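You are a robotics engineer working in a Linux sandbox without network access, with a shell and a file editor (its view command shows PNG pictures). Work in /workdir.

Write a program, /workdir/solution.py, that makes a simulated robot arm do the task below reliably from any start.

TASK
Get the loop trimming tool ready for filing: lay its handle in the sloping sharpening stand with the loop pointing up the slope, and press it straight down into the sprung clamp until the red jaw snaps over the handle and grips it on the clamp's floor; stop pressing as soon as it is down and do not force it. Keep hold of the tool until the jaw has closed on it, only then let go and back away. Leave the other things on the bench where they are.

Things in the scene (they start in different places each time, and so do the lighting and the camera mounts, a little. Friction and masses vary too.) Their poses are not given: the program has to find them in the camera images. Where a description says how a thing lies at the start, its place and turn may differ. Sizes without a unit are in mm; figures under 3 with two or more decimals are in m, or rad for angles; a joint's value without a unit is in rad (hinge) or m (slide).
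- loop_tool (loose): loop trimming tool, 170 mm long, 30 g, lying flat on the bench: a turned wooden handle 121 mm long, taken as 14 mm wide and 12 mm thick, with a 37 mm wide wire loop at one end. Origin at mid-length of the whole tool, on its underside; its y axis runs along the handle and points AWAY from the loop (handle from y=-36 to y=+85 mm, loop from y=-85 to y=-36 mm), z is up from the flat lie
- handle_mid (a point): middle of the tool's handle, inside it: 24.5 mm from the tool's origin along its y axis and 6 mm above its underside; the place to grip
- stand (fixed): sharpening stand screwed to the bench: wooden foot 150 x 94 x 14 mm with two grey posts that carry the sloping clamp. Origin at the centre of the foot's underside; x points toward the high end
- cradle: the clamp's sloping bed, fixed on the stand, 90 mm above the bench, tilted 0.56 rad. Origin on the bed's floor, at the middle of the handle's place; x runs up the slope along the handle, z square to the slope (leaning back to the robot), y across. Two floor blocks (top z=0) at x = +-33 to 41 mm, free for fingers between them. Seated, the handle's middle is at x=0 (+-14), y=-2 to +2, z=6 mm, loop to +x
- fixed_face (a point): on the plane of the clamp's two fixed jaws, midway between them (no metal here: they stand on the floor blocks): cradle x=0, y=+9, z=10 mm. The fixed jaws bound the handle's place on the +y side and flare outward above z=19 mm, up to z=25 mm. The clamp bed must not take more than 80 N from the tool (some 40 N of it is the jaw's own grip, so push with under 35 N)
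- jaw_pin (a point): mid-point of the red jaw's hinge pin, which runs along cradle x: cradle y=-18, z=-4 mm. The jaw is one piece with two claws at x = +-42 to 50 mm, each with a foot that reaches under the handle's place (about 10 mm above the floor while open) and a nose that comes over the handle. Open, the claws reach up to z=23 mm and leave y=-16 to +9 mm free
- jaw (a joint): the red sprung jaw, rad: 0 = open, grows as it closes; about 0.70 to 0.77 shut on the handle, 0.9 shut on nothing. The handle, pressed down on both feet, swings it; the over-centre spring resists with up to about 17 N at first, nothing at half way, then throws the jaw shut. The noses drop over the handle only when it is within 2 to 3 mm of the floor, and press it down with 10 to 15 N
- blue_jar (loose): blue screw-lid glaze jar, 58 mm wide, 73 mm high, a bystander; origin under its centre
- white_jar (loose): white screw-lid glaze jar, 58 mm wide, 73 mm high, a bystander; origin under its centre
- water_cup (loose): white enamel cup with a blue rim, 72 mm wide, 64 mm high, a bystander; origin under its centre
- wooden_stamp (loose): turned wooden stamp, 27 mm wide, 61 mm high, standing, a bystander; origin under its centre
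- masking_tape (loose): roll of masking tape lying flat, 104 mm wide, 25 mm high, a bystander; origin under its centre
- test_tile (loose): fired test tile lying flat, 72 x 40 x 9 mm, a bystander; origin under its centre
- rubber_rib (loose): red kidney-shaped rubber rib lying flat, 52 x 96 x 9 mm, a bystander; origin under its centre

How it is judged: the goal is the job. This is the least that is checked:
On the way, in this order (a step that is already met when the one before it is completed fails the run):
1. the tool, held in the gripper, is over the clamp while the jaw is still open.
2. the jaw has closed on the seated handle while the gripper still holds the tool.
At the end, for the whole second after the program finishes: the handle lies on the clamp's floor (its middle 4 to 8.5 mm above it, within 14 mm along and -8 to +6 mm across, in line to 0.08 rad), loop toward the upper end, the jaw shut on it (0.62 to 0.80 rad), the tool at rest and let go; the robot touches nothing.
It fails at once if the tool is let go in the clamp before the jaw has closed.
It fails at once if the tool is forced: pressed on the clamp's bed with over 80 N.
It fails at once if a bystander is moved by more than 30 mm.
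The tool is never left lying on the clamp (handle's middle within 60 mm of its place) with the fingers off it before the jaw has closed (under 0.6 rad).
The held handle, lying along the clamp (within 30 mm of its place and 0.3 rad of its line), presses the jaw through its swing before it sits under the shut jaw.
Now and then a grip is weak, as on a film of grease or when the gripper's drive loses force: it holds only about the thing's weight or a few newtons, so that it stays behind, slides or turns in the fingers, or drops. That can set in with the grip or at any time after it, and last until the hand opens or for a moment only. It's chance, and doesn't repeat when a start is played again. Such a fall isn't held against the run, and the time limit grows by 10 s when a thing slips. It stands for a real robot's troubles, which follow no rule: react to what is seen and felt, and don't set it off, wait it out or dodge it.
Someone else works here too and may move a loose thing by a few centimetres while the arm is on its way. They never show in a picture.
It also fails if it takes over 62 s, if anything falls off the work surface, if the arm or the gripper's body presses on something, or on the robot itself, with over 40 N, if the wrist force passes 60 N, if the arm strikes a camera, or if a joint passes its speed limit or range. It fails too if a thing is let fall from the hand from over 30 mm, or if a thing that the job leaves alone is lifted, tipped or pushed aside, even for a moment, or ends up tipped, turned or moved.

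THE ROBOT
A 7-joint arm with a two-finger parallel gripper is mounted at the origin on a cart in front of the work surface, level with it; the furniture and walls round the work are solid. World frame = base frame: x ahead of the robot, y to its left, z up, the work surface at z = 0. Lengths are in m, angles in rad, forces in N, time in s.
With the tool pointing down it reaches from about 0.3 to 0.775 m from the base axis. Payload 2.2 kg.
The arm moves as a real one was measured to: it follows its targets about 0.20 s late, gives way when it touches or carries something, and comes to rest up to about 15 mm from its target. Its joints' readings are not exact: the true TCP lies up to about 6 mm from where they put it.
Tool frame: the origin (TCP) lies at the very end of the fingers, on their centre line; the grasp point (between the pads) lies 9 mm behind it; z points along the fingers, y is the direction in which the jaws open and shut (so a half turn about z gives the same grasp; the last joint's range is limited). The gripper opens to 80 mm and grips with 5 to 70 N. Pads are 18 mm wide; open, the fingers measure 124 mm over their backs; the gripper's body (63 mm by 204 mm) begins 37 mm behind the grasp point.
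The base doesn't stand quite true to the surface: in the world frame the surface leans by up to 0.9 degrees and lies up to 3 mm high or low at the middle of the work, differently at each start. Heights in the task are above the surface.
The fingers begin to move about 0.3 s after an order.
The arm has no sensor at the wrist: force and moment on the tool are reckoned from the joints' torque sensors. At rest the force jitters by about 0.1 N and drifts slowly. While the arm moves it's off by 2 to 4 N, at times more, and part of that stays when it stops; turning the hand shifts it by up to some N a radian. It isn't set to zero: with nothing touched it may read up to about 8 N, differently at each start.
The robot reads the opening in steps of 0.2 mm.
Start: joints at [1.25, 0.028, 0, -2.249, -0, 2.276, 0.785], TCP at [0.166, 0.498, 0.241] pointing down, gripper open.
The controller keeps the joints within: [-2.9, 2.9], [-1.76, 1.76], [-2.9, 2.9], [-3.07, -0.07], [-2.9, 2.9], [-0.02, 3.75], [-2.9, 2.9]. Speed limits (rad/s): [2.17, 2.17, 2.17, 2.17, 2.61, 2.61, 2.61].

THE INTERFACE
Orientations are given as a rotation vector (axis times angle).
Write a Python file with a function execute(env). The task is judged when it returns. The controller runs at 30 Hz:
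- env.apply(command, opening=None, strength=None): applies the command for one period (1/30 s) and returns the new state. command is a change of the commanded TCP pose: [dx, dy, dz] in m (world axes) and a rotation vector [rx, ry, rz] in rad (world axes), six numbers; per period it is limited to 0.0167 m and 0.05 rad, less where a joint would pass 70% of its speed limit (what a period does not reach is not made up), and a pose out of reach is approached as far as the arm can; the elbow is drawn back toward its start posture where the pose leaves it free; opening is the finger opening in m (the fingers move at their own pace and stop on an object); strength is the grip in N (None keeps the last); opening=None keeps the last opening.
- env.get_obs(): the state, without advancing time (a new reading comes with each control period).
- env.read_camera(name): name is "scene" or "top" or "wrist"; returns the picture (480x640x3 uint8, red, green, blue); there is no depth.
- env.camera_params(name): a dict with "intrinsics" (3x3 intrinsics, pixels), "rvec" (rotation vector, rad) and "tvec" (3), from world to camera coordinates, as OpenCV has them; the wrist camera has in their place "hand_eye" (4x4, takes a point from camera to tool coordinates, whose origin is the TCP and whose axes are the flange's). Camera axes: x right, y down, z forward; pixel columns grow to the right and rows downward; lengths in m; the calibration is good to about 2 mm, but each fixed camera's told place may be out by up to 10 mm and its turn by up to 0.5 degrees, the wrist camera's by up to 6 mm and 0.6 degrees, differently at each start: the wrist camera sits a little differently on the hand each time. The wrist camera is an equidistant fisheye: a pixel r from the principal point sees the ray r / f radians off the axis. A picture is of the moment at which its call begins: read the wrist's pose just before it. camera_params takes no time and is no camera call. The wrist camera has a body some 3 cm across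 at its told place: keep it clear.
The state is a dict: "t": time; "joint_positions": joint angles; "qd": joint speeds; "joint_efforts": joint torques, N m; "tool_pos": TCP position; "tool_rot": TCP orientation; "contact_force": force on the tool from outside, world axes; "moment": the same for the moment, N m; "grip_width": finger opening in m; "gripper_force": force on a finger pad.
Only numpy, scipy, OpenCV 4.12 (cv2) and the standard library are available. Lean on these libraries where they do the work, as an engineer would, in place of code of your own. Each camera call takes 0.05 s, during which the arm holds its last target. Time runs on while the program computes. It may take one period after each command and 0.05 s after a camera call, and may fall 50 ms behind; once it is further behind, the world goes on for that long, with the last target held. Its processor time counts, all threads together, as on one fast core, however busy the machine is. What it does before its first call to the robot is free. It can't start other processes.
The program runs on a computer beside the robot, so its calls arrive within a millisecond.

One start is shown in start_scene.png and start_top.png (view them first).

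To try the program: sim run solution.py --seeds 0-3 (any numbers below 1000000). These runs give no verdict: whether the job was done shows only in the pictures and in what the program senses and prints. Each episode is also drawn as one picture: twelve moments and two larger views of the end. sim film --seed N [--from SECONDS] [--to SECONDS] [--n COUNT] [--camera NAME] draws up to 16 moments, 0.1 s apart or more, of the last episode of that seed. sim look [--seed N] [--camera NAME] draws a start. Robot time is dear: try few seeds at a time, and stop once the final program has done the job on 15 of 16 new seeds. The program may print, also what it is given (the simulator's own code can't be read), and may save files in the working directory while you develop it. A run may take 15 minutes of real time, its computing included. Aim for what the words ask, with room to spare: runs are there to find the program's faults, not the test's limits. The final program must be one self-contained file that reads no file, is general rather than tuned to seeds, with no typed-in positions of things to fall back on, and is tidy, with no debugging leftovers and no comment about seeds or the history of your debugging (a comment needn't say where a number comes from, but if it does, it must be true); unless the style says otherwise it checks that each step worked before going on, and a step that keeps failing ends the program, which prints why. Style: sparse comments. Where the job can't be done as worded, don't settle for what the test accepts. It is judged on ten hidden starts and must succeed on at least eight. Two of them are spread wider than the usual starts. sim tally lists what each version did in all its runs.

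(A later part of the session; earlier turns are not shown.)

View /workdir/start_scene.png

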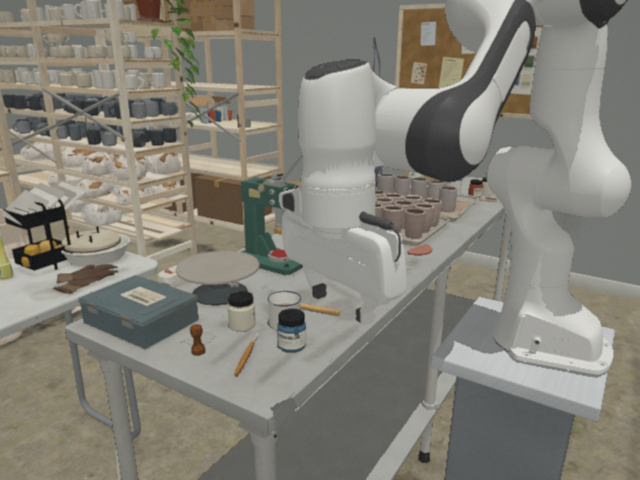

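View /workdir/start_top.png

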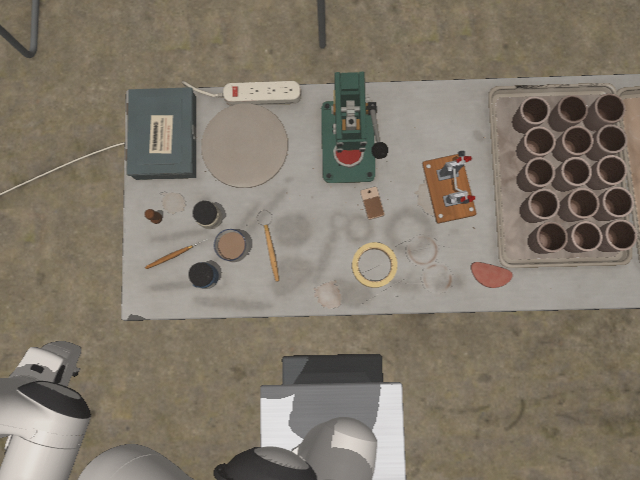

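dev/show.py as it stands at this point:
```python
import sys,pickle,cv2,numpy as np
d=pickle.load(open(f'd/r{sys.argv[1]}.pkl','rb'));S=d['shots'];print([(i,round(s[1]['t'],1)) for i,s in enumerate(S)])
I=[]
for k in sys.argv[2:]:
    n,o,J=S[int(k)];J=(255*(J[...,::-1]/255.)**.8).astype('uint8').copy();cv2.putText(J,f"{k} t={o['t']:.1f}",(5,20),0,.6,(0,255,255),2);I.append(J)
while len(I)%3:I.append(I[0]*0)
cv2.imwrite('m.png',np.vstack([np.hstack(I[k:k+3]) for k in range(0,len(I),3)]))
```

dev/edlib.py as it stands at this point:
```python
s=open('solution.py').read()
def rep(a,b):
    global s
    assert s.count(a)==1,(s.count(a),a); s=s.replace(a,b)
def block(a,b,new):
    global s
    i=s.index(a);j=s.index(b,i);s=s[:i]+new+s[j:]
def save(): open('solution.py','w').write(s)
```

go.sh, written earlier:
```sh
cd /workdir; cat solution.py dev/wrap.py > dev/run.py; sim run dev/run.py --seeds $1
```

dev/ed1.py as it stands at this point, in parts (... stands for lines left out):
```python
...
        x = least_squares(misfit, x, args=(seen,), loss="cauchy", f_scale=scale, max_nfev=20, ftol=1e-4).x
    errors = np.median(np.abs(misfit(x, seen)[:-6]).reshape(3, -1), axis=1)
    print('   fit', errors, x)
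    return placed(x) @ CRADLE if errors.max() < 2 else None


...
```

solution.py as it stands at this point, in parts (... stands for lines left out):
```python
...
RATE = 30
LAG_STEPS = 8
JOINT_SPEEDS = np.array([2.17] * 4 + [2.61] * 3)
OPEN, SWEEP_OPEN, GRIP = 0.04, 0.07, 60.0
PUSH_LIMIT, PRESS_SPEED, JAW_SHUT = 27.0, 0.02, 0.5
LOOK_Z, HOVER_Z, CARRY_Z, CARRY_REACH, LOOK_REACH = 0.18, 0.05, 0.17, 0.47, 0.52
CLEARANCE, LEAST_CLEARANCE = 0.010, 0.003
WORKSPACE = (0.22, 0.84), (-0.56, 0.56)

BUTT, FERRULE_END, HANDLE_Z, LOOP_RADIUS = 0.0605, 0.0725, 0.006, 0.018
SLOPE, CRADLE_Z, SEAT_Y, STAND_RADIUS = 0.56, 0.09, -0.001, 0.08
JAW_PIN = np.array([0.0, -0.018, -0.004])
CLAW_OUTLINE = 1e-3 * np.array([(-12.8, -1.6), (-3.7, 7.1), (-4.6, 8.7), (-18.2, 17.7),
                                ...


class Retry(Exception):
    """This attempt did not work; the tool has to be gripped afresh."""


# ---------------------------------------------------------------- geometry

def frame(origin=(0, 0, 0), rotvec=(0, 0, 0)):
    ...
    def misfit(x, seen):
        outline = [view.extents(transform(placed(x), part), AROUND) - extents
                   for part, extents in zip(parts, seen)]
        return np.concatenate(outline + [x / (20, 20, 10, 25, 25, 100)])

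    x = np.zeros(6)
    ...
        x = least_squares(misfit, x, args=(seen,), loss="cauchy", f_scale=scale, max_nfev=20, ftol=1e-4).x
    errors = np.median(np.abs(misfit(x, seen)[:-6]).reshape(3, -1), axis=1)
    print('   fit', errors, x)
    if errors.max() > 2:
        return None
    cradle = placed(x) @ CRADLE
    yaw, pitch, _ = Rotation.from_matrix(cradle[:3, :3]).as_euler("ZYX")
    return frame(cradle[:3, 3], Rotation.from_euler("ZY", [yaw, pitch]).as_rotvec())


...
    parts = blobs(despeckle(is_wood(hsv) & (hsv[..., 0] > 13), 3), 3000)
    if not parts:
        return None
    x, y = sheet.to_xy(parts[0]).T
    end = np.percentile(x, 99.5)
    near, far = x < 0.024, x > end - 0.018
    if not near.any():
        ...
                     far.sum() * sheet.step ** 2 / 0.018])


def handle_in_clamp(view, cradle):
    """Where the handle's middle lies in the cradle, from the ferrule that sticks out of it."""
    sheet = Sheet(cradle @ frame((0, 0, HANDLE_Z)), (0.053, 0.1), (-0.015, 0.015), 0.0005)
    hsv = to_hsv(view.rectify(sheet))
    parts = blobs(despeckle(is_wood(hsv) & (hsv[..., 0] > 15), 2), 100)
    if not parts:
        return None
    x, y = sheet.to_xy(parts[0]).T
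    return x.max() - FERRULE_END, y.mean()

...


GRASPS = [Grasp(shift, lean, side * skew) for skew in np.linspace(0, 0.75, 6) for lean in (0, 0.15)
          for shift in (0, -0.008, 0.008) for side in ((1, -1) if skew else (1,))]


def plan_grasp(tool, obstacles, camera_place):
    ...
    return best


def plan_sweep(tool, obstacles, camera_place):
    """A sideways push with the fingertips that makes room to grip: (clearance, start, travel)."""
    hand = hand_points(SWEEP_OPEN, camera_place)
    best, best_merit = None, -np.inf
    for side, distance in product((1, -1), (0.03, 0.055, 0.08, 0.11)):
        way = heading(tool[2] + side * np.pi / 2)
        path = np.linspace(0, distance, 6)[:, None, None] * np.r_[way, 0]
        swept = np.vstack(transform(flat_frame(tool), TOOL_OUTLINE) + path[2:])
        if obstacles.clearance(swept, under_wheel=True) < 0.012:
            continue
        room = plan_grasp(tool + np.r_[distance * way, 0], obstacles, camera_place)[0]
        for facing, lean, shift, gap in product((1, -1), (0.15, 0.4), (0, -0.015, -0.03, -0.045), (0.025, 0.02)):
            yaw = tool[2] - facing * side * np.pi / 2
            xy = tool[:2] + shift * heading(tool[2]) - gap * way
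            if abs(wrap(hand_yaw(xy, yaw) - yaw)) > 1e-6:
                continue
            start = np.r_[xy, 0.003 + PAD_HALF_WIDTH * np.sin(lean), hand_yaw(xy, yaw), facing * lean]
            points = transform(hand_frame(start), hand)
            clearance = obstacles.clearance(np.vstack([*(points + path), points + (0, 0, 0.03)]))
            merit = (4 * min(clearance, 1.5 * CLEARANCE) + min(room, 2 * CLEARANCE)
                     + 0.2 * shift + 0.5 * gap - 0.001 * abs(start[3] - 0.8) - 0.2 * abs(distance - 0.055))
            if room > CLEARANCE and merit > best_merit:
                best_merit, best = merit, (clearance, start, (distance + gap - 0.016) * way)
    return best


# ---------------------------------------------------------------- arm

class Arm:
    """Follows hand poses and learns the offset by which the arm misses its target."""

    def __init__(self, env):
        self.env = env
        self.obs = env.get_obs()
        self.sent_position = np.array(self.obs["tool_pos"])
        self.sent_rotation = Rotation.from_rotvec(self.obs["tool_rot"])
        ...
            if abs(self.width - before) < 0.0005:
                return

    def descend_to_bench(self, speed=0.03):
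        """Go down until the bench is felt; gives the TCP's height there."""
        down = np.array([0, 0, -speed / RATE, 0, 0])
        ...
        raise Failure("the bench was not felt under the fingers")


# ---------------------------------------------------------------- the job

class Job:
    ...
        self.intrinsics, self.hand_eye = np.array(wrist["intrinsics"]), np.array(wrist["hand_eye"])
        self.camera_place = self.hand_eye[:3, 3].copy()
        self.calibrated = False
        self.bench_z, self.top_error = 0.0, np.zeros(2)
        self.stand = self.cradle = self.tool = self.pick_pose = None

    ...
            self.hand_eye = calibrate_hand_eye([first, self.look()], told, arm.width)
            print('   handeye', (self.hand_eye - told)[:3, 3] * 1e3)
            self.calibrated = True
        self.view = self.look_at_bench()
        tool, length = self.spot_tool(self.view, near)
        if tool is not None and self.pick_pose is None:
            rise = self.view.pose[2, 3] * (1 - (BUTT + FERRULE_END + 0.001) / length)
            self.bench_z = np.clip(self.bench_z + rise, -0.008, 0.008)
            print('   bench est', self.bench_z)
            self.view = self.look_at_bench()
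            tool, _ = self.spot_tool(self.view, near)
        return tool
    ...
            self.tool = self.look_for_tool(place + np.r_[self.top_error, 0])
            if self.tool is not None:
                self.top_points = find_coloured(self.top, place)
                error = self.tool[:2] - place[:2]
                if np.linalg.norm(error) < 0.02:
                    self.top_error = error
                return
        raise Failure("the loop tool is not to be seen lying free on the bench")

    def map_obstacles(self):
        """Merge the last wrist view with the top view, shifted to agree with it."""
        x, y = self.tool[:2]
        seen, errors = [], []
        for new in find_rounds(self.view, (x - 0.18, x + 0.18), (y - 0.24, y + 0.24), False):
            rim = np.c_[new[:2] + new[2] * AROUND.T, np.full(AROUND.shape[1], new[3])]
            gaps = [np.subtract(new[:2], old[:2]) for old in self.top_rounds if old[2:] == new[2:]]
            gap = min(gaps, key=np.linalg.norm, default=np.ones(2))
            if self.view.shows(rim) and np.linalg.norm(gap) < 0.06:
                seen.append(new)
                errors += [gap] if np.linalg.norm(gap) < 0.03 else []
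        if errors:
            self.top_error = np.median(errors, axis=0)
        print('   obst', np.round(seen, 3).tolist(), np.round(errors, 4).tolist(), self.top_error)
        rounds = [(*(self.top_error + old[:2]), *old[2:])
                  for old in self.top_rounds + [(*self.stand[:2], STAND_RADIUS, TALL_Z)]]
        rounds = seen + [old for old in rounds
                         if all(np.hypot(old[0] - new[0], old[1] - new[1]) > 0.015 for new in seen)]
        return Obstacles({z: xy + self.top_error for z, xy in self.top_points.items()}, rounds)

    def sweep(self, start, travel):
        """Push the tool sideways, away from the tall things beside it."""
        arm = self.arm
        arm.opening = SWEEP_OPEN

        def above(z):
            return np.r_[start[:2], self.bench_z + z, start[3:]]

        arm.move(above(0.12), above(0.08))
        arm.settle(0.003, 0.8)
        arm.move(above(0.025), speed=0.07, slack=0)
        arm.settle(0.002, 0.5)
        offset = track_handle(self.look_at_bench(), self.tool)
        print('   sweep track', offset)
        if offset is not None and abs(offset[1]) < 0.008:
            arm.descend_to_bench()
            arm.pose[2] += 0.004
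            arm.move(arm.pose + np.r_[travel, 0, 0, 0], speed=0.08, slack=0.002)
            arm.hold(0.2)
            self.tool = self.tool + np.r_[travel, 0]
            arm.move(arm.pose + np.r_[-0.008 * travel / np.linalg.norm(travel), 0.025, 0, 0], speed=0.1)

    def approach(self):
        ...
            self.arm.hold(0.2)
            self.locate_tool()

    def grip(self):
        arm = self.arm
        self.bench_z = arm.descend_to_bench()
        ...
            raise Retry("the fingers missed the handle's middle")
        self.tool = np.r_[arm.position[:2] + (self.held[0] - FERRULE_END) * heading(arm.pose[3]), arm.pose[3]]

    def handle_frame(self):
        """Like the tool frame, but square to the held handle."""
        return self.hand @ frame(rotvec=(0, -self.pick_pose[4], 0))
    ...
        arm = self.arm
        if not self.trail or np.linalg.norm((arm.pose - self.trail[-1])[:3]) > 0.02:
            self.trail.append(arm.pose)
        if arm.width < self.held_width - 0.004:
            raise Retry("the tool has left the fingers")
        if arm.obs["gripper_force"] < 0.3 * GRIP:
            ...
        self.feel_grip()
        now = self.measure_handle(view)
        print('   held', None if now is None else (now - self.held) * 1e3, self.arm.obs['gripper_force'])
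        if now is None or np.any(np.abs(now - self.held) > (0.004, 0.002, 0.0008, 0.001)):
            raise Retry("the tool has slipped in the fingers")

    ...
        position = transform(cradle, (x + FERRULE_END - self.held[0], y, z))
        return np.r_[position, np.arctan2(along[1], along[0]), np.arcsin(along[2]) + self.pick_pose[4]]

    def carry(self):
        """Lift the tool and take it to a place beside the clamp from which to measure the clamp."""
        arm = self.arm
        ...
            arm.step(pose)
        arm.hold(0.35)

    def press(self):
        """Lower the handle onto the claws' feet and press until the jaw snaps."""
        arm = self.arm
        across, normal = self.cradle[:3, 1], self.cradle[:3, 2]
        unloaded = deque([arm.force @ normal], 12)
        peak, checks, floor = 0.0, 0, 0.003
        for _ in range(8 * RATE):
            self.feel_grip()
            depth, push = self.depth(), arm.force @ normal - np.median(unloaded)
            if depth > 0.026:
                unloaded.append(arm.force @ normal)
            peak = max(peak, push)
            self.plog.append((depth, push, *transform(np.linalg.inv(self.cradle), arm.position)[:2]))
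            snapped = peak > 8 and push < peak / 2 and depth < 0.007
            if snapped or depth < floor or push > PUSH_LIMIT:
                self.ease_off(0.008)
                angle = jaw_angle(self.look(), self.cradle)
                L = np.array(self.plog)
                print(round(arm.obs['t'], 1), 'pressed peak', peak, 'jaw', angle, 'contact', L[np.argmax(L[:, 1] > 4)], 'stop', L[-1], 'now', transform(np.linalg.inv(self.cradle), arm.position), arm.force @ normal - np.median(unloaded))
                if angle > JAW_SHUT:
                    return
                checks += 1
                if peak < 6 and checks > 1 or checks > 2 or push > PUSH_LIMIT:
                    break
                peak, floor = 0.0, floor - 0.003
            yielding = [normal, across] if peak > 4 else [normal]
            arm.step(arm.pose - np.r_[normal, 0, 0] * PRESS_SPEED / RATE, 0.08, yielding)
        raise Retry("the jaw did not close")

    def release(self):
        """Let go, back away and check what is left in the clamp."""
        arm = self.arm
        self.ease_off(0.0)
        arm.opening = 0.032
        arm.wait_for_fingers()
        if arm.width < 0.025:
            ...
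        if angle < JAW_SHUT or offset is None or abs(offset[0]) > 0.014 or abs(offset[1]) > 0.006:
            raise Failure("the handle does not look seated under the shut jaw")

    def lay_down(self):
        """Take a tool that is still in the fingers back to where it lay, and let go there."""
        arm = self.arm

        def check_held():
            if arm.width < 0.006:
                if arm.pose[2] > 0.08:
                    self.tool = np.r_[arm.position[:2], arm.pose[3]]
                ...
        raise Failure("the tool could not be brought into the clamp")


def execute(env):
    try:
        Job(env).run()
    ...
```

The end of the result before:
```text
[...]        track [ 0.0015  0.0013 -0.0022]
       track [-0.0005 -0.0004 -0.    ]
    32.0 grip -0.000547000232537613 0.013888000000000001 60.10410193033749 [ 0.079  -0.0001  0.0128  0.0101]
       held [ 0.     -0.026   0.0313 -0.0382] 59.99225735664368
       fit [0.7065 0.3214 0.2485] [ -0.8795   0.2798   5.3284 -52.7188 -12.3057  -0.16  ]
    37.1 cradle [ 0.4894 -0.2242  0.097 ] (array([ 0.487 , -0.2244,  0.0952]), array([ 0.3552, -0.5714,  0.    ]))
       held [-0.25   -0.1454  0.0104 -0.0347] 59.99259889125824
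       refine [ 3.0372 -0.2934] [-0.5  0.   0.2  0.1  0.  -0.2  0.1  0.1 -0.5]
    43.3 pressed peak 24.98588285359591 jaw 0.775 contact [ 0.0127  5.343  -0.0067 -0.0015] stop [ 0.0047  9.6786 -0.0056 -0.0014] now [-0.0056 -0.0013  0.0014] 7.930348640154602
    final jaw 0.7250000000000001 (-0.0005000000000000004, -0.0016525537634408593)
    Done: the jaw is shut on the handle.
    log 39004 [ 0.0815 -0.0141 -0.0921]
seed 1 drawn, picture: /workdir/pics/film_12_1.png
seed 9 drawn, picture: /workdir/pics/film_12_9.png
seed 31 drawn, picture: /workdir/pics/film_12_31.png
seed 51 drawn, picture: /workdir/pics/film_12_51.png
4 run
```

```bash
cd /workdir; python3 dev/show.py 52054 8 9 10 11 12 7; python3 - <<'E'
import pickle,numpy as np
from scipy.spatial.transform import Rotation as R
np.set_printoptions(precision=1,suppress=True,linewidth=170)
for n,t0,t1,c,y in (('52054',17,19.4,[0.5457,-0.2949,0.087],.2516),('2341',17.5,20,[0.4842,-0.2103,0.0937],.048)):
    L=[l for l in pickle.load(open(f'd/r{n}.pkl','rb'))['log'] if t0<l['t']<t1];M=R.from_euler('ZY',[y,-.55]);r0=R.from_rotvec(L[0]['tool_rot'])
    print(L[0]['joint_positions'])
    for l in L[::3]:print(round(l['t'],2),M.inv().apply(l['tool_pos']-c)*1e3,M.inv().apply(l['contact_force']-L[0]['contact_force']),M.inv().apply((R.from_rotvec(l['tool_rot'])*r0.inv()).as_rotvec())*1e3)
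E
```

View /workdir/m.png

```text
[(0, 0.0), (1, 0.2), (2, 2.5), (3, 2.5), (4, 2.6), (5, 4.7), (6, 6.0), (7, 8.0), (8, 9.1), (9, 12.8), (10, 13.6), (11, 15.0), (12, 19.4), (13, 28.7), (14, 30.1), (15, 32.1), (16, 33.2), (17, 36.9), (18, 37.8), (19, 39.2), (20, 43.6), (21, 52.7), (22, 54.2), (23, 56.1), (24, 57.2), (25, 60.9)]
[-0.7  0.5  0.2 -2.1  1.4  2.8 -1.3]
17.02 [12.6 -2.4 20.1] [0. 0. 0.] [0. 0. 0.]
17.12 [12.6 -2.4 18.1] [ 0.5  0.4 -0.3] [-0.3 -0.6  0.9]
17.22 [12.4 -2.4 16.1] [ 0.7  1.4 -0. ] [-0.6 -1.   2.1]
17.32 [12.4 -2.5 14.1] [1.  1.1 0.2] [-0.9 -1.5  3.4]
17.42 [12.6 -3.4 14. ] [0.9 1.2 1.2] [-4.  -2.4  4.2]
17.52 [12.8 -4.1 13.8] [0.9 1.3 3.7] [-5.9 -3.5  5. ]
17.62 [12.9 -4.6 13.7] [0.7 2.2 5.1] [-7.6 -4.1  5.5]
17.72 [13.  -5.  13.6] [0.5 2.7 6.2] [-8.6 -4.4  5.8]
17.82 [13.1 -5.4 13.6] [0.6 3.2 7.9] [-9.4 -4.7  5.7]
17.92 [13.2 -5.8 13.5] [0.9 3.4 9.2] [-10.   -5.2   5. ]
18.02 [13.3 -6.2 13.4] [ 0.3  3.8 10.9] [-10.5  -5.8   4.3]
18.12 [13.4 -6.7 13.3] [ 0.6  3.5 12.2] [-10.9  -6.5   3.6]
18.22 [13.5 -7.2 13.3] [ 0.4  3.3 14.1] [-11.3  -7.2   2.8]
18.32 [13.5 -7.6 13.2] [ 0.3  3.2 15.3] [-11.5  -7.9   2. ]
18.42 [13.6 -8.2 13.2] [ 0.1  3.8 17. ] [-12.   -8.6   1.2]
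18.52 [13.8 -8.6 13.1] [ 0.   3.9 18.3] [-12.3  -9.4   0.5]
18.62 [13.8 -9.1 13. ] [-0.   4.  19.3] [-12.5 -10.1  -0.4]
18.72 [13.9 -9.6 13. ] [ 0.2  3.8 20.1] [-12.7 -10.7  -0.6]
18.82 [14.  -9.8 12.4] [ 0.3  3.7 19.6] [-11.9 -10.4   1.8]
18.92 [14.1 -9.3 11.4] [-0.7  5.6 24.8] [-9.8 -9.3  6.3]
19.02 [14.1 -9.1 11.1] [-0.9  6.3 26.6] [-8.8 -8.3 10.1]
19.12 [14.2 -8.8 10.9] [-0.9  7.1 25.5] [-7.6 -7.9 13.1]
19.22 [14.1 -9.5 11.8] [ 1.2  3.2 14.4] [-7.  -5.  15.2]
19.32 [ 13.9 -11.4  13.5] [3.8 0.5 4.5] [-8.3 -2.4 17.4]
[ 1.6 -0.5 -2.1 -2.6  0.4  3.3 -0.3]
17.53 [-0.8 -1.1 33.3] [0. 0. 0.] [0. 0. 0.]
17.63 [-0.5 -1.  32.1] [0.1 0.3 0.5] [-1.8  1.4  1.2]
17.73 [-0.3 -1.2 31.1] [0.3 0.7 1. ] [-3.6  2.7  2.3]
17.83 [-0.1 -1.4 30. ] [-0.1  0.6  1.6] [-4.8  3.2  2.8]
17.93 [-0.  -1.4 28.7] [-0.2  0.7  1.3] [-4.4  2.9  2.7]
18.03 [ 0.  -1.4 27.1] [0.1 0.7 1.7] [-3.1  1.7  2. ]
18.13 [-0.1 -1.4 25.3] [-0.1  0.7  1. ] [-0.9  0.2  0.8]
18.23 [-0.3 -1.5 23.3] [-0.4  0.8  1. ] [ 1.2 -1.5 -0.5]
18.33 [-0.4 -1.5 21.3] [-0.3  0.8  0.7] [ 3.4 -3.1 -1.8]
18.43 [-0.4 -1.4 19.3] [-1.   0.3  0.3] [ 5.  -4.5 -2.8]
18.53 [-0.3 -1.3 17.2] [-0.4  0.8 -0.2] [ 6.2 -5.5 -3.5]
18.63 [-0.2 -1.2 15.2] [-1.   1.2 -1.2] [ 7.  -6.2 -4. ]
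18.73 [-0.1 -1.2 13.4] [-1.   2.5  5.9] [ 6.2 -6.7 -4.3]
18.83 [-0.  -1.6 13.2] [-1.3  3.2 10.4] [ 1.3 -7.4 -4.4]
18.93 [ 0.1 -1.6 13. ] [-2.1  4.  15.2] [-3.  -7.9 -3.8]
19.03 [ 0.1 -1.8 12.9] [-2.3  4.3 19.5] [-6.9 -8.3 -2.9]
19.13 [ 0.1 -1.7 12.7] [-1.9  4.2 20.3] [-9.8 -8.2 -1.8]
19.23 [ 0.2 -1.4 12.1] [-1.4  4.3 18.6] [-10.2  -7.1  -0.1]
19.33 [ 0.3 -1.4 11.3] [-1.1  3.8 14.9] [-11.1  -5.5   1.5]
19.43 [ 0.5 -1.6 10. ] [-1.2  3.2 11.4] [-11.7  -4.    2.6]
19.53 [ 0.8 -1.4  7.6] [-0.5  2.3  8.1] [-9.2 -3.4  2.2]
19.63 [1.  0.6 4. ] [0.1 2.3 0.3] [-1.2 -3.7  1.8]
19.73 [1.  0.8 2.6] [-2.8  6.3 17.7] [-0.3 -4.6  2.1]
19.83 [1.  0.7 2.8] [0.3 3.2 5.1] [ 0.7 -4.5  1.2]
19.93 [1.  0.7 2.8] [0.1 3.3 5.3] [ 1.9 -4.3  1.4]
```

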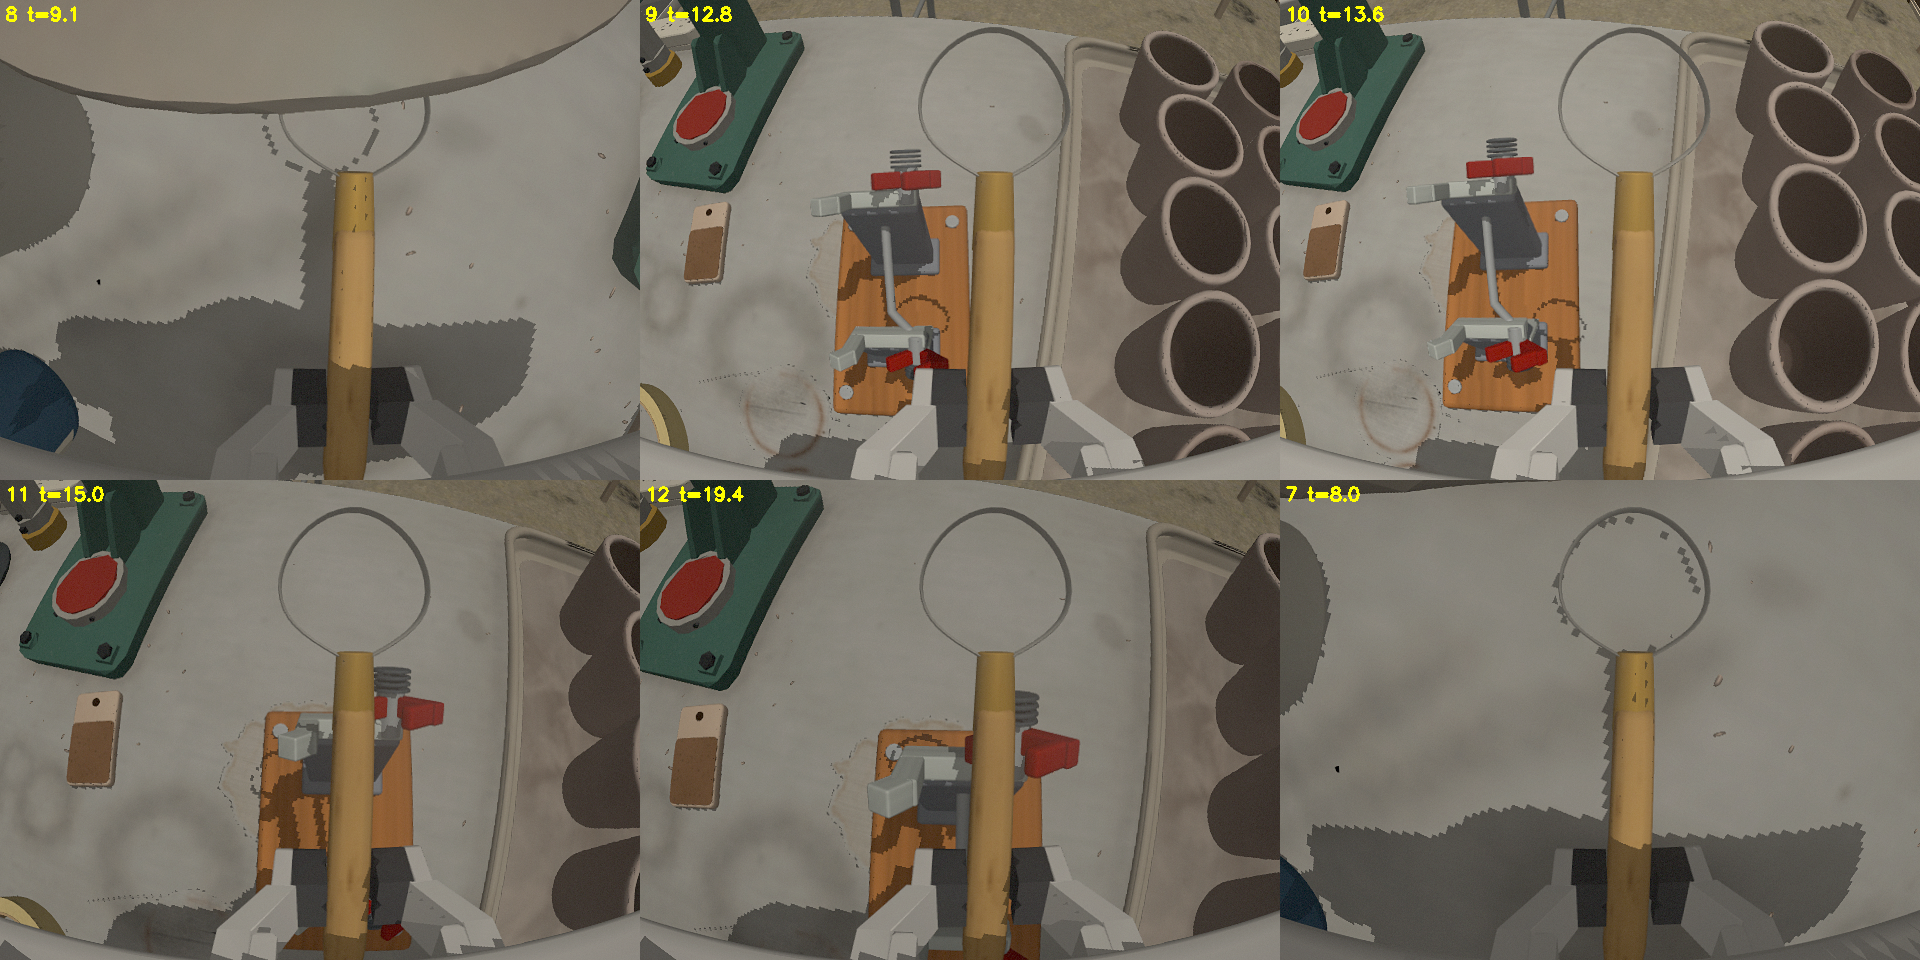

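```bash
cd /workdir; cat > dev/ed7.py <<'E'
from edlib import *
rep("""    if errors.max() > 2:
        return None
    cradle = placed(x) @ CRADLE
    yaw, pitch, _ = Rotation.from_matrix(cradle[:3, :3]).as_euler("ZYX")
    return frame(cradle[:3, 3], Rotation.from_euler("ZY", [yaw, pitch]).as_rotvec())""","    return placed(x) @ CRADLE if errors.max() < 2 else None")
rep("x / (20, 20, 10, 25, 25, 100)","x / (20, 20, 10, 40, 30, 100)")
rep("27.0, 0.02, 0.5","28.0, 0.02, 0.5")
rep("0.09, -0.001, 0.08","0.09, -0.0005, 0.08")
rep("-0.008, 0.008)\n            print","-0.012, 0.012)\n            print")
rep('''# ---------------------------------------------------------------- geometry''','''class Stuck(Retry):
    """The jaw stayed open although the grip held."""


# ---------------------------------------------------------------- geometry''')
rep('''"""This attempt did not work; the tool has to be gripped afresh."""''','''"""This attempt did not work."""''')
block("    def descend_to_bench","# ---------------------------------------------------------------- the job",'''    def touch_down(self):
        """Go down until something is felt; gives the TCP's height there."""
        down = np.array([0, 0, -0.03 / RATE, 0, 0])
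        unloaded = [self.force[2]]
        while self.pose[2] > -0.04:
            self.step(self.pose + down, 0.08, [np.array([0, 0, 1.0])])
            if self.force[2] - np.median(unloaded[:12]) > 5:
                self.pose[2] = self.position[2]
                return self.position[2]
            unloaded.append(self.force[2])
        raise Failure("the bench was not felt under the fingers")


''')
import edlib; edlib.s=edlib.s.replace("descend_to_bench","touch_down")
block("def plan_sweep","# ---------------------------------------------------------------- arm",'''def plan_sweep(tool, obstacles, camera_place):
    """Slide the tool sideways to where it can be gripped: (clearance, start pose, travel).

    The fingertips push its side or, with no gap to get into, drag it by its top.
    """
    hand = hand_points(SWEEP_OPEN, camera_place)
    best, best_merit = None, -np.inf
    for side, distance in product((1, -1), (0.03, 0.055, 0.08, 0.11)):
        way = heading(tool[2] + side * np.pi / 2)
        path = np.linspace(0, distance, 6)[:, None, None] * np.r_[way, 0]
        swept = np.vstack(transform(flat_frame(tool), TOOL_OUTLINE) + path[2:])
        if obstacles.clearance(swept, under_wheel=True) < 0.012:
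            continue
        room = plan_grasp(tool + np.r_[distance * way, 0], obstacles, camera_place)[0]
        if room < CLEARANCE:
            continue
        for facing, lean, shift, (gap, z, free_run) in product(
                (1, -1), (0.15, 0.4), (0, -0.015, -0.03, -0.045),
                ((0.025, 0.003, 0.009), (0.02, 0.003, 0.004), (0.007, 2 * HANDLE_Z, 0.005))):
            yaw = tool[2] - facing * side * np.pi / 2
            xy = tool[:2] + shift * heading(tool[2]) - gap * way
            if abs(wrap(hand_yaw(xy, yaw) - yaw)) > 1e-6:
                continue
            start = np.r_[xy, z + PAD_HALF_WIDTH * np.sin(lean), hand_yaw(xy, yaw), facing * lean]
            points = transform(hand_frame(start), hand)
            clearance = obstacles.clearance(np.vstack([*(points + path), points + (0, 0, 0.03)]))
            merit = (4 * min(clearance, 1.5 * CLEARANCE) + min(room, 2 * CLEARANCE) + 0.2 * shift + 1.5 * gap
                     - 0.001 * abs(start[3] - 0.8) - 0.2 * abs(distance - 0.055))
            if merit > best_merit:
                best_merit, best = merit, (clearance, start, (distance + free_run) * way)
    return best


''')
rep("""            arm.touch_down()
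            arm.pose[2] += 0.004
""","""            arm.touch_down()
            arm.pose[2] += -0.001 if start[2] > 2 * HANDLE_Z else 0.004
""")
rep("arm.move(above(0.025), speed=0.07","arm.move(above(start[2] + 0.02), speed=0.07")
rep("arm.pose + np.r_[-0.008 * travel / np.linalg.norm(travel), 0.025, 0, 0], speed=0.1)","arm.pose + np.r_[-0.004 * travel / np.linalg.norm(travel), 0.025, 0, 0], speed=0.1)")
rep("""                error = self.tool[:2] - place[:2]
""","""                turn = wrap(self.tool[2] - place[2])
                self.top_turn = turn if abs(turn) < 0.08 else 0.0
                error = self.tool[:2] - place[:2]
""")
rep("self.bench_z, self.top_error = 0.0, np.zeros(2)","self.bench_z, self.top_turn, self.top_error = 0.0, 0.0, np.zeros(2)")
block("    def map_obstacles","    def sweep",'''    def map_obstacles(self):
        """Merge the last wrist view with the top view, turned and shifted to agree with it."""
        x, y = self.tool[:2]
        turn = Rotation.from_rotvec((0, 0, self.top_turn)).as_matrix()[:2, :2]

        def from_top(xy):
            return (xy + self.top_error - self.view_place) @ turn.T + self.view_place

        def top_rounds():
            return [(*from_top(old[:2]), *old[2:])
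                    for old in self.top_rounds + [(*self.stand[:2], STAND_RADIUS, TALL_Z)]]

        seen, errors = [], []
        for new in find_rounds(self.view, (x - 0.18, x + 0.18), (y - 0.24, y + 0.24), False):
            rim = np.c_[new[:2] + new[2] * AROUND.T, np.full(AROUND.shape[1], new[3])]
            gaps = [np.subtract(new[:2], old[:2]) for old in top_rounds() if old[2:] == new[2:]]
            gap = min(gaps, key=np.linalg.norm, default=np.ones(2))
            if self.view.shows(rim) and np.linalg.norm(gap) < 0.06:
                seen.append(new)
                if np.linalg.norm(gap + self.top_error) < 0.03:
                    errors.append(gap)
        if errors:
            self.top_error = self.top_error + np.median(errors, axis=0)
        print('   obst', np.round(seen, 3).tolist(), np.round(errors, 4).tolist(), self.top_error, self.top_turn)
        unseen = [old for old in top_rounds()
                  if all(np.hypot(old[0] - new[0], old[1] - new[1]) > 0.015 for new in seen)]
        return Obstacles({z: from_top(xy) for z, xy in self.top_points.items()}, seen + unseen)

''')
rep("""        self.view = self.look_at_bench()
        tool, length""","""        self.view, self.view_place = self.look_at_bench(), arm.position[:2]
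        tool, length""")
rep("(0.004, 0.002, 0.0008, 0.001)","(0.004, 0.002, 0.0006, 0.0006)")
block("    def carry(self)","    def depth",'''    def lift(self):
        """Raise the tool off the bench; gives the rest of the way to the stand."""
        first, *route = *self.lift_poses(), *self.carry_poses()
        self.feel_grip()
        self.arm.move(first, speed=0.05, slack=0, watch=self.feel_grip)
        self.arm.hold(0.1)
        self.check_grip(self.look())
        return route

    def measure_clamp(self, route=(), new_grip=False):
        """From beside the clamp, where the tool does not hide it, measure it and check the grip."""
        arm = self.arm
        guess = self.cradle
        if guess is None:
            guess = flat_frame(self.stand + np.r_[self.top_error, 0]) @ CRADLE
        for x, y in ((-0.02, -0.07), (-0.03, -0.085), (-0.02, -0.1), (-0.03, -0.05)):
            pose = self.cradle_pose(guess, x, y, 0.08) - (0, 0, 0, 0, self.pick_pose[4])
            arm.move(*route, pose, watch=self.feel_grip)
            route = ()
            arm.settle(0.006, 0.4)
            arm.hold(0.15)
            self.feel_grip()
            view = self.look()
            outline = lattice([0.0, self.held[0]], [-0.008, 0.008], [-0.012, 0])
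            handle = view.silhouette(transform(self.handle_frame(), outline), 4)
            masked = copy(view)
            masked.rgb = np.where(handle[..., None], np.uint8(128), view.rgb)
            cradle = fit_stand(masked)
            print(round(arm.obs['t'], 1), 'cradle', guess[:3, 3], None if cradle is None else (cradle[:3, 3], Rotation.from_matrix(cradle[:3, :3]).as_euler('ZYX')))
            if cradle is None:
                continue
            self.cradle = guess = cradle
            if not np.any(handle & view.silhouette(transform(cradle @ np.linalg.inv(CRADLE), FOOT), 3)):
                if new_grip:
                    self.note_grip(view)
                self.check_grip(view)
                return
        raise Retry("the open clamp could not be made out")

''')
block("    def grip(self)","    def handle_frame",'''    def close_fingers(self):
        arm = self.arm
        arm.opening, arm.strength = 0.0, GRIP
        arm.wait_for_fingers()
        if not 0.009 < arm.width < 0.016:
            raise Retry("the fingers did not close on the handle")

    def note_grip(self, view):
        held = self.measure_handle(view)
        print(round(self.arm.obs['t'], 1), 'grip', self.bench_z, self.arm.width, self.arm.obs['gripper_force'], held)
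        if held is None or abs(held[0] - FERRULE_END) > 0.016:
            raise Retry("the fingers missed the handle's middle")
        self.held = held

    def grip(self):
        arm = self.arm
        self.bench_z = arm.touch_down()
        self.pick_pose, self.trail = arm.pose.copy(), []
        self.close_fingers()
        self.note_grip(self.look())
        self.tool = np.r_[arm.position[:2] + (self.held[0] - FERRULE_END) * heading(arm.pose[3]), arm.pose[3]]

''')
rep("arm.width < self.held_width - 0.004","arm.width < EMPTY")
edlib.s=edlib.s.replace("arm.width < 0.006","arm.width < EMPTY")
rep("OPEN, SWEEP_OPEN, GRIP = 0.04, 0.07, 60.0","OPEN, SWEEP_OPEN, CLAMP_OPEN, EMPTY, GRIP = 0.04, 0.07, 0.032, 0.008, 60.0")
rep("arm.opening = 0.032","arm.opening = CLAMP_OPEN")
block("    def press(self)","    def release",'''    def press(self):
        """Lower the handle onto the claws' feet and press until the jaw snaps."""
        arm, normal = self.arm, self.cradle[:3, 2]
        unloaded = deque([arm.force @ normal], 12)
        peak, resisted, floor = 0.0, False, 0.003
        self.plog = []
        for _ in range(8 * RATE):
            self.feel_grip()
            depth, push = self.depth(), arm.force @ normal - np.median(unloaded)
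            if depth > 0.026:
                unloaded.append(arm.force @ normal)
            peak = max(peak, push)
            self.plog.append((depth, push, *transform(np.linalg.inv(self.cradle), arm.position)[:2]))
            snapped = peak > 8 and push < peak / 2 and depth < 0.007
            if snapped or depth < floor or push > PUSH_LIMIT:
                self.ease_off(0.005 if push < PUSH_LIMIT else 0.0)
                angle = jaw_angle(self.look(), self.cradle)
                L = np.array(self.plog)
                print(round(arm.obs['t'], 1), 'pressed peak', peak, 'jaw', angle, 'contact', L[np.argmax(L[:, 1] > 4)], 'stop', L[-1], 'y range', L[:, 3].min(), L[:, 3].max(), 'now', transform(np.linalg.inv(self.cradle), arm.position), arm.force @ normal - np.median(unloaded))
                if angle > JAW_SHUT:
                    return
                resisted = resisted or peak > 8
                if not resisted:
                    raise Retry("the handle slides in the fingers")
                if floor < -0.002 or push > PUSH_LIMIT:
                    break
                peak, floor = 0.0, floor - 0.003
            speed = PRESS_SPEED * np.interp(push, (6, 22), (1, 0.35))
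            arm.step(arm.pose - np.r_[normal, 0, 0] * speed / RATE, 0.11 if peak > 3 else 0.08, [normal])
        raise Stuck("the jaw did not close")

''')
rep("def handle_in_clamp(view, cradle):","def handle_in_clamp(view, cradle, z=0.0):")
rep('''    """Where the handle's middle lies in the cradle, from the ferrule that sticks out of it."""
    sheet = Sheet(cradle @ frame((0, 0, HANDLE_Z)), (0.053, 0.1), (-0.015, 0.015), 0.0005)''','''    """Where the handle's middle lies in the cradle, (x, y), from its loop-side end."""
    sheet = Sheet(cradle @ frame((0, 0, z + HANDLE_Z)), (-0.02, 0.1), (-0.018, 0.015), 0.0005)''')
rep("""(hsv[..., 0] > 15), 2), 100)""","""(hsv[..., 0] > 15), 4), 300)""")
rep("""    x, y = sheet.to_xy(parts[0]).T
    return x.max() - FERRULE_END, y.mean()""","""    x, y = sheet.to_xy(max(parts, key=lambda cells: cells[:, 0].max())).T
    return x.max() - FERRULE_END, y[x > x.max() - 0.015].mean()""")
block("    def lay_down","def execute",'''    def back_out(self):
        """Leave the clamp square to its bed; true if the hand was at the clamp."""
        arm = self.arm
        if self.cradle is None or np.linalg.norm(arm.position - self.cradle[:3, 3]) > 0.085:
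            return False
        arm.move(arm.pose + np.r_[(0.075 - self.depth()) * self.cradle[:3, 2], 0, 0], speed=0.08)
        self.trail = [pose for pose in self.trail if np.linalg.norm(pose[:3] - self.cradle[:3, 3]) > 0.085]
        return True

    def grip_in_clamp(self):
        """Take up a tool that has slipped into the open clamp; false if none lies there."""
        arm = self.arm
        arm.opening, self.held[0] = CLAMP_OPEN, FERRULE_END
        arm.move(self.cradle_pose(self.cradle, -0.02, 0, 0.07))
        arm.settle(0.003, 0.5)
        found = handle_in_clamp(self.look(), self.cradle, FEET_Z)
        print('   in clamp', found)
        if found is None:
            return False
        for z in (0.035, FEET_Z):
            arm.move(self.cradle_pose(self.cradle, np.clip(found[0], -0.017, 0.017), found[1], z), speed=0.05, slack=0)
            arm.settle(0.0015, 0.7)
        self.close_fingers()
        self.back_out()
        return True

    def lay_down(self):
        """Take a tool that is still in the fingers back to where it lay, and let go there."""
        arm = self.arm

        def check_held():
            if arm.width < EMPTY:
                if arm.pose[2] > 0.08:
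                    self.tool = np.r_[arm.position[:2], arm.pose[3]]
                raise Retry

        with suppress(Retry):
            check_held()
            if arm.pose[2] > self.bench_z + 0.003:
                if arm.pose[2] > self.bench_z + 0.031:
                    back = [pose for pose in self.trail[::-1] if pose[2] > self.bench_z + 0.04]
                    arm.move(*back, self.pick_pose + (0, 0, 0.04, 0, 0), speed=0.27, watch=check_held)
                    arm.settle(0.003, 0.5)
                arm.strength = 5.0
                arm.touch_down()
        arm.opening = OPEN
        arm.wait_for_fingers()
        if arm.pose[2] > 0.08:
            self.find_again()

    def take_tool(self, trouble):
        """Get the tool to the clamp in a sound grip, after whatever went wrong last."""
        if trouble is not None:
            at_clamp = self.back_out()
            if at_clamp and self.arm.width < EMPTY and self.grip_in_clamp():
                return self.measure_clamp(new_grip=True)
            if isinstance(trouble, Stuck):
                return self.measure_clamp()
            self.lay_down()
        self.approach()
        self.grip()
        return self.measure_clamp(self.lift())

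    def run(self):
        self.locate_tool()
        trouble = None
        for _ in range(6):
            try:
                self.take_tool(trouble)
                self.line_up()
                self.press()
            except Retry as error:
                trouble = error
                print(f"At {self.arm.obs['t']:.1f} s {trouble}.")
            else:
                return self.release()
        raise Failure("the tool could not be brought into the clamp")


''')
rep("SLOPE, CRADLE_Z, SEAT_Y, STAND_RADIUS = 0.56, 0.09, -0.0005, 0.08","SLOPE, CRADLE_Z, FEET_Z, SEAT_Y, STAND_RADIUS = 0.56, 0.09, 0.012, -0.0005, 0.08")
save()
E
PYTHONPATH=dev python3 dev/ed7.py; python3 dev/t3.py; bash dev/go.sh 1,31,51,20
```

```text
23  [0.505 0.144 0.304] [ 0.064  0.043  0.029 -0.041] [2, 1, 1] 0.0248 Grasp(shift=-0.008, lean=0, skew=0.6) None 0.0
27 HARD [ 0.547  0.205 -0.133] [0.047 0.014 0.013 0.002] [2, 1, 1] 0.0 Grasp(shift=0, lean=0, skew=0.0) None 0.01
32 HARD [0.465 0.206 0.181] [ 0.224  0.009  0.002 -0.002] [2, 1, 1] 0.004 Grasp(shift=0.008, lean=0, skew=-0.3) None 0.0
52 HARD [ 0.465  0.182 -0.39 ] [ 0.043  0.027  0.02  -0.046] [2, 1, 1] 0.008 Grasp(shift=0.008, lean=0, skew=0.15) None 0.01
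106  [0.444 0.127 0.037] [ 0.068  0.029  0.022 -0.004] [2, 1, 1] 0.026 Grasp(shift=-0.008, lean=0, skew=0.15) None 0.0
sweeps 14 [ 0.406 -0.019 -0.537] [0.553 0.226 0.624] [ 0.451 -0.318 -0.298] [ 0.638 -0.151  0.294]
seed 1: ran (30.03 s, 0.08 s of it while the program computed)
  peaks (forces smoothed over 0.04 s; joint_speed as a share of its limit): {'wrist_N': 25.52, 'joint_speed': 0.66}
  printed:
       handeye [2.8389 3.4877 2.5667]
       spot [(0.28, array([0.53  , 0.0965, 0.0257]), 0.1351), (0.02, array([ 0.542 ,  0.0968, -3.1159]), 0.1351)]
       bench est 0.0024240790957158766
       spot [(0.28, array([0.5305, 0.0966, 0.0268]), 0.1341), (0.03, array([ 0.5425,  0.0969, -3.1147]), 0.1341)]
       obst [[0.368, 0.273, 0.029, 0.073], [0.44, 0.213, 0.029, 0.073], [0.554, 0.241, 0.036, 0.064]] [[0.0072, -0.0046], [-0.0021, -0.0028], [-0.0007, -0.0047]] [ 0.0158 -0.0113] 0.05235421925764738
    2.5 plan [0.5305 0.0966 0.0268] 0.0176 Grasp(shift=0.008, lean=0.15, skew=0.44999999999999996) False
       track [-0.0025 -0.0031 -0.0037]
       track [-0.0005  0.0005  0.0008]
    8.1 grip 0.0023176027723229263 0.013888000000000001 59.98737573623657 [ 0.0645 -0.0005  0.0119  0.0098]
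    At 8.2 s the grip has gone weak.
       obst [[0.369, 0.272, 0.029, 0.073], [0.441, 0.212, 0.029, 0.073], [0.555, 0.24, 0.036, 0.064]] [[0.0081, -0.0006], [-0.0012, 0.0012], [0.0002, -0.0007]] [ 0.016  -0.0119] 0.05235421925764738
    8.9 plan [0.5289 0.09   0.4731] 0.0212 Grasp(shift=0, lean=0.15, skew=0.0) False
       track [ 0.0005 -0.0003  0.0035]
       track [-0.0005  0.0005  0.0005]
    14.1 grip 0.0023194773908509266 0.013888000000000001 59.994816294465636 [ 0.0708 -0.0005  0.0121  0.0097]
       held [ 0.      0.0644  0.1302 -0.0208] 59.991483092308044
       fit [0.6487 0.3036 0.3787] [  0.9864   1.2328  -1.7788 -28.9567  21.9675   1.6632]
    18.9 cradle [ 0.5528 -0.2881  0.09  ] (array([ 0.5468, -0.2955,  0.0882]), array([ 0.253 , -0.5378, -0.0337]))
       fit [0.3286 0.2583 0.1524] [  0.9315   1.8511  -2.6535 -32.6962  24.4016  -0.3642]
    19.8 cradle [ 0.5468 -0.2955  0.0882] (array([ 0.5462, -0.2953,  0.0873]), array([ 0.2532, -0.5353, -0.038 ]))
       held [ 0.      0.0223 -0.1094 -0.1215] 59.9913364648819
       refine [ 3.9463 -0.4668] [-0.2  0.   0.2  0.2  0.1 -0.6  0.   0.3 -0.1]
    26.1 pressed peak 18.613329374662293 jaw 0.7500000000000001 contact [ 0.0138  5.5814  0.0017 -0.0008] stop [0.007  5.8933 0.0025 0.0022] y range -0.002659263243218579 0.0022126813750353302 now [0.0022 0.0013 0.003 ] 4.171906063788602
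    final jaw 0.7000000000000001 (-0.0005000000000000004, 0.0003965827338129514)
    Done: the jaw is shut on the handle.
    log 52054 [ 0.0815 -0.0141 -0.0921]
seed 31: ran (3.81 s, 0.16 s of it while the program computed)
  peaks (forces smoothed over 0.04 s; joint_speed as a share of its limit): {'wrist_N': 1.7, 'joint_speed': 0.36}; upsets: ['loop_tool was moved 18 mm at 1.7 s']
  printed:
       handeye [ 1.5352 -2.0993 -2.3218]
       spot [(0.27, array([0.5131, 0.2036, 0.0861]), 0.1398), (0.03, array([ 0.525 ,  0.2046, -3.0555]), 0.1398)]
       bench est 0.012
       spot [(0.29, array([0.5125, 0.2035, 0.0872]), 0.133), (0.07, array([ 0.5244,  0.2045, -3.0544]), 0.133)]
       obst [[0.476, 0.255, 0.029, 0.073], [0.584, 0.255, 0.029, 0.073], [0.376, 0.239, 0.036, 0.064]] [[0.0006, -0.0216], [0.0005, -0.0196], [0.01, -0.0194]] [-0.0019 -0.0037] 0.03780520459488068
    2.3 plan [0.5125 0.2035 0.0872] 0.0 Grasp(shift=0, lean=0, skew=0.0) (0.0, array([0.5103, 0.2284, 0.0043, 1.658 , 0.15  ]), array([ 0.0077, -0.0887]))
    Stopped: there is no room to reach the tool without touching something else.
    log 74742 [ 0.0815 -0.0141 -0.0921]
seed 51: ran (29.77 s, 0.07 s of it while the program computed)
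  peaks (forces smoothed over 0.04 s; joint_speed as a share of its limit): {'wrist_N': 20.45, 'joint_speed': 0.67}
  printed:
       handeye [ 0.2005  1.1057 -5.1115]
       spot [(0.28, array([0.4644, 0.1965, 0.4147]), 0.1361), (0.03, array([ 0.4754,  0.2013, -2.7269]), 0.1361)]
       bench est 0.004533418058434217
       spot [(0.28, array([0.4638, 0.1966, 0.4136]), 0.1334), (0.04, array([ 0.4748,  0.2014, -2.728 ]), 0.1334)]
       obst [[0.498, 0.117, 0.029, 0.073], [0.376, 0.265, 0.036, 0.064]] [[0.0, -0.0027], [0.0026, -0.0034]] [ 0.0128 -0.0023] 0.043731566587618786
    2.1 plan [0.4638 0.1966 0.4136] 0.0128 Grasp(shift=-0.008, lean=0.15, skew=-0.75) False
       track [-0.0035 -0.0025  0.0073]
       track [-0.0005  0.0001  0.0052]
    8.1 grip -0.0003953549420671401 0.013888000000000001 33.693639636039734 [ 0.0747 -0.0003  0.0125  0.01  ]
    At 8.2 s the grip has gone weak.
       obst [[0.498, 0.116, 0.029, 0.073], [0.376, 0.264, 0.036, 0.064]] [[-0.0014, -0.0008], [0.0013, -0.0015]] [ 0.0127 -0.0034] 0.043731566587618786
    9.0 plan [ 0.4579  0.1895 -0.3292] 0.0161 Grasp(shift=-0.008, lean=0.15, skew=0.0) False
       track [0.0015 0.0008 0.0021]
       track [-0.0005 -0.0003  0.0009]
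    14.0 grip -0.0005930795550068094 0.013888000000000001 59.99834418296814 [ 0.0785 -0.0002  0.0127  0.0101]
       held [ 0.      0.0078 -0.0052  0.0174] 59.9984335899353
       fit [0.6588 0.3    0.3662] [ -0.8645   0.6726   6.215  -43.9536 -18.8043   7.9446]
    19.1 cradle [ 0.4922 -0.2146  0.09  ] (array([ 0.4876, -0.2229,  0.0961]), array([ 0.358 , -0.578 , -0.0526]))
       held [ 0.     -0.159   0.0885 -0.0903] 59.99886453151703
       refine [ 2.055  -1.1734] [-0.6  0.1  0.2  0.2  0.  -0.3  0.1  0.2 -0.4]
    25.8 pressed peak 20.278007468465 jaw 0.675 contact [ 0.0128  5.5561 -0.0061 -0.0009] stop [ 0.0062  8.2048 -0.0059  0.001 ] y range -0.0035757063337311656 0.0014135342294897546 now [-0.006   0.0018  0.0026] 3.723492271380967
    final jaw 0.6250000000000001 (-0.0010000000000000009, 0.0017929824561403525)
    Done: the jaw is shut on the handle.
    log 39004 [ 0.0815 -0.0141 -0.0921]
seed 20: ran (22.92 s, 0.11 s of it while the program computed)
  peaks (forces smoothed over 0.04 s; joint_speed as a share of its limit): {'wrist_N': 23.66, 'joint_speed': 0.68}; upsets: ['loop_tool was moved 26 mm at 1.8 s']
  printed:
       handeye [-0.1396 -0.8143  3.7522]
       spot [(0.25, array([0.4585, 0.0983, 0.264 ]), 0.1361), (0.01, array([ 0.4701,  0.1014, -2.8776]), 0.1361)]
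       bench est 0.004390171407156502
       spot [(0.26, array([0.4582, 0.0979, 0.2629]), 0.1339), (0.01, array([ 0.4698,  0.1011, -2.8787]), 0.1339)]
       obst [[0.49, 0.24, 0.036, 0.064]] [[0.0095, 0.0045]] [0.0095 0.0045] 0.041008619500196186
    2.6 plan [0.4582 0.0979 0.2629] 0.0224 Grasp(shift=-0.008, lean=0.15, skew=0.0) False
       track [-0.0005  0.0004  0.0007]
       track [0.0005 0.0008 0.002 ]
    7.8 grip 0.002664777960302225 0.013888000000000001 59.963902831077576 [ 0.079  -0.0006  0.0127  0.01  ]
       held [ 0.     -0.0103 -0.2917 -0.0174] 59.963282346725464
       fit [0.7371 0.3841 0.3014] [  0.2894   1.2712   1.4363 -38.8333   9.8329   8.9495]
    12.8 cradle [ 0.5304 -0.3003  0.09  ] (array([ 0.5199, -0.2958,  0.0914]), array([ 0.244 , -0.5495, -0.0455]))
       held [ 0.25   -0.0002 -0.1354 -0.0764] 59.96246874332428
       refine [ 3.465  -0.1756] [-0.5  0.   0.2  0.2  0.1 -0.4  0.   0.2 -0.3]
    19.0 pressed peak 19.214147855347065 jaw 0.7500000000000001 contact [ 0.0145  4.3573 -0.0065 -0.0009] stop [ 0.0059  5.2893 -0.006   0.0021] y range -0.002390011478367149 0.0023128395919951306 now [-0.0062  0.0015  0.0035] 0.7223777722047192
    final jaw 0.7000000000000001 (-0.0005000000000000004, 0.001259963768115944)
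    Done: the jaw is shut on the handle.
    log 84231 [ 0.0815 -0.0141 -0.0921]
seed 1 drawn, picture: /workdir/pics/film_16_1.png
seed 20 drawn, picture: /workdir/pics/film_16_20.png
seed 31 drawn, picture: /workdir/pics/film_16_31.png
seed 51 drawn, picture: /workdir/pics/film_16_51.png
4 run
```

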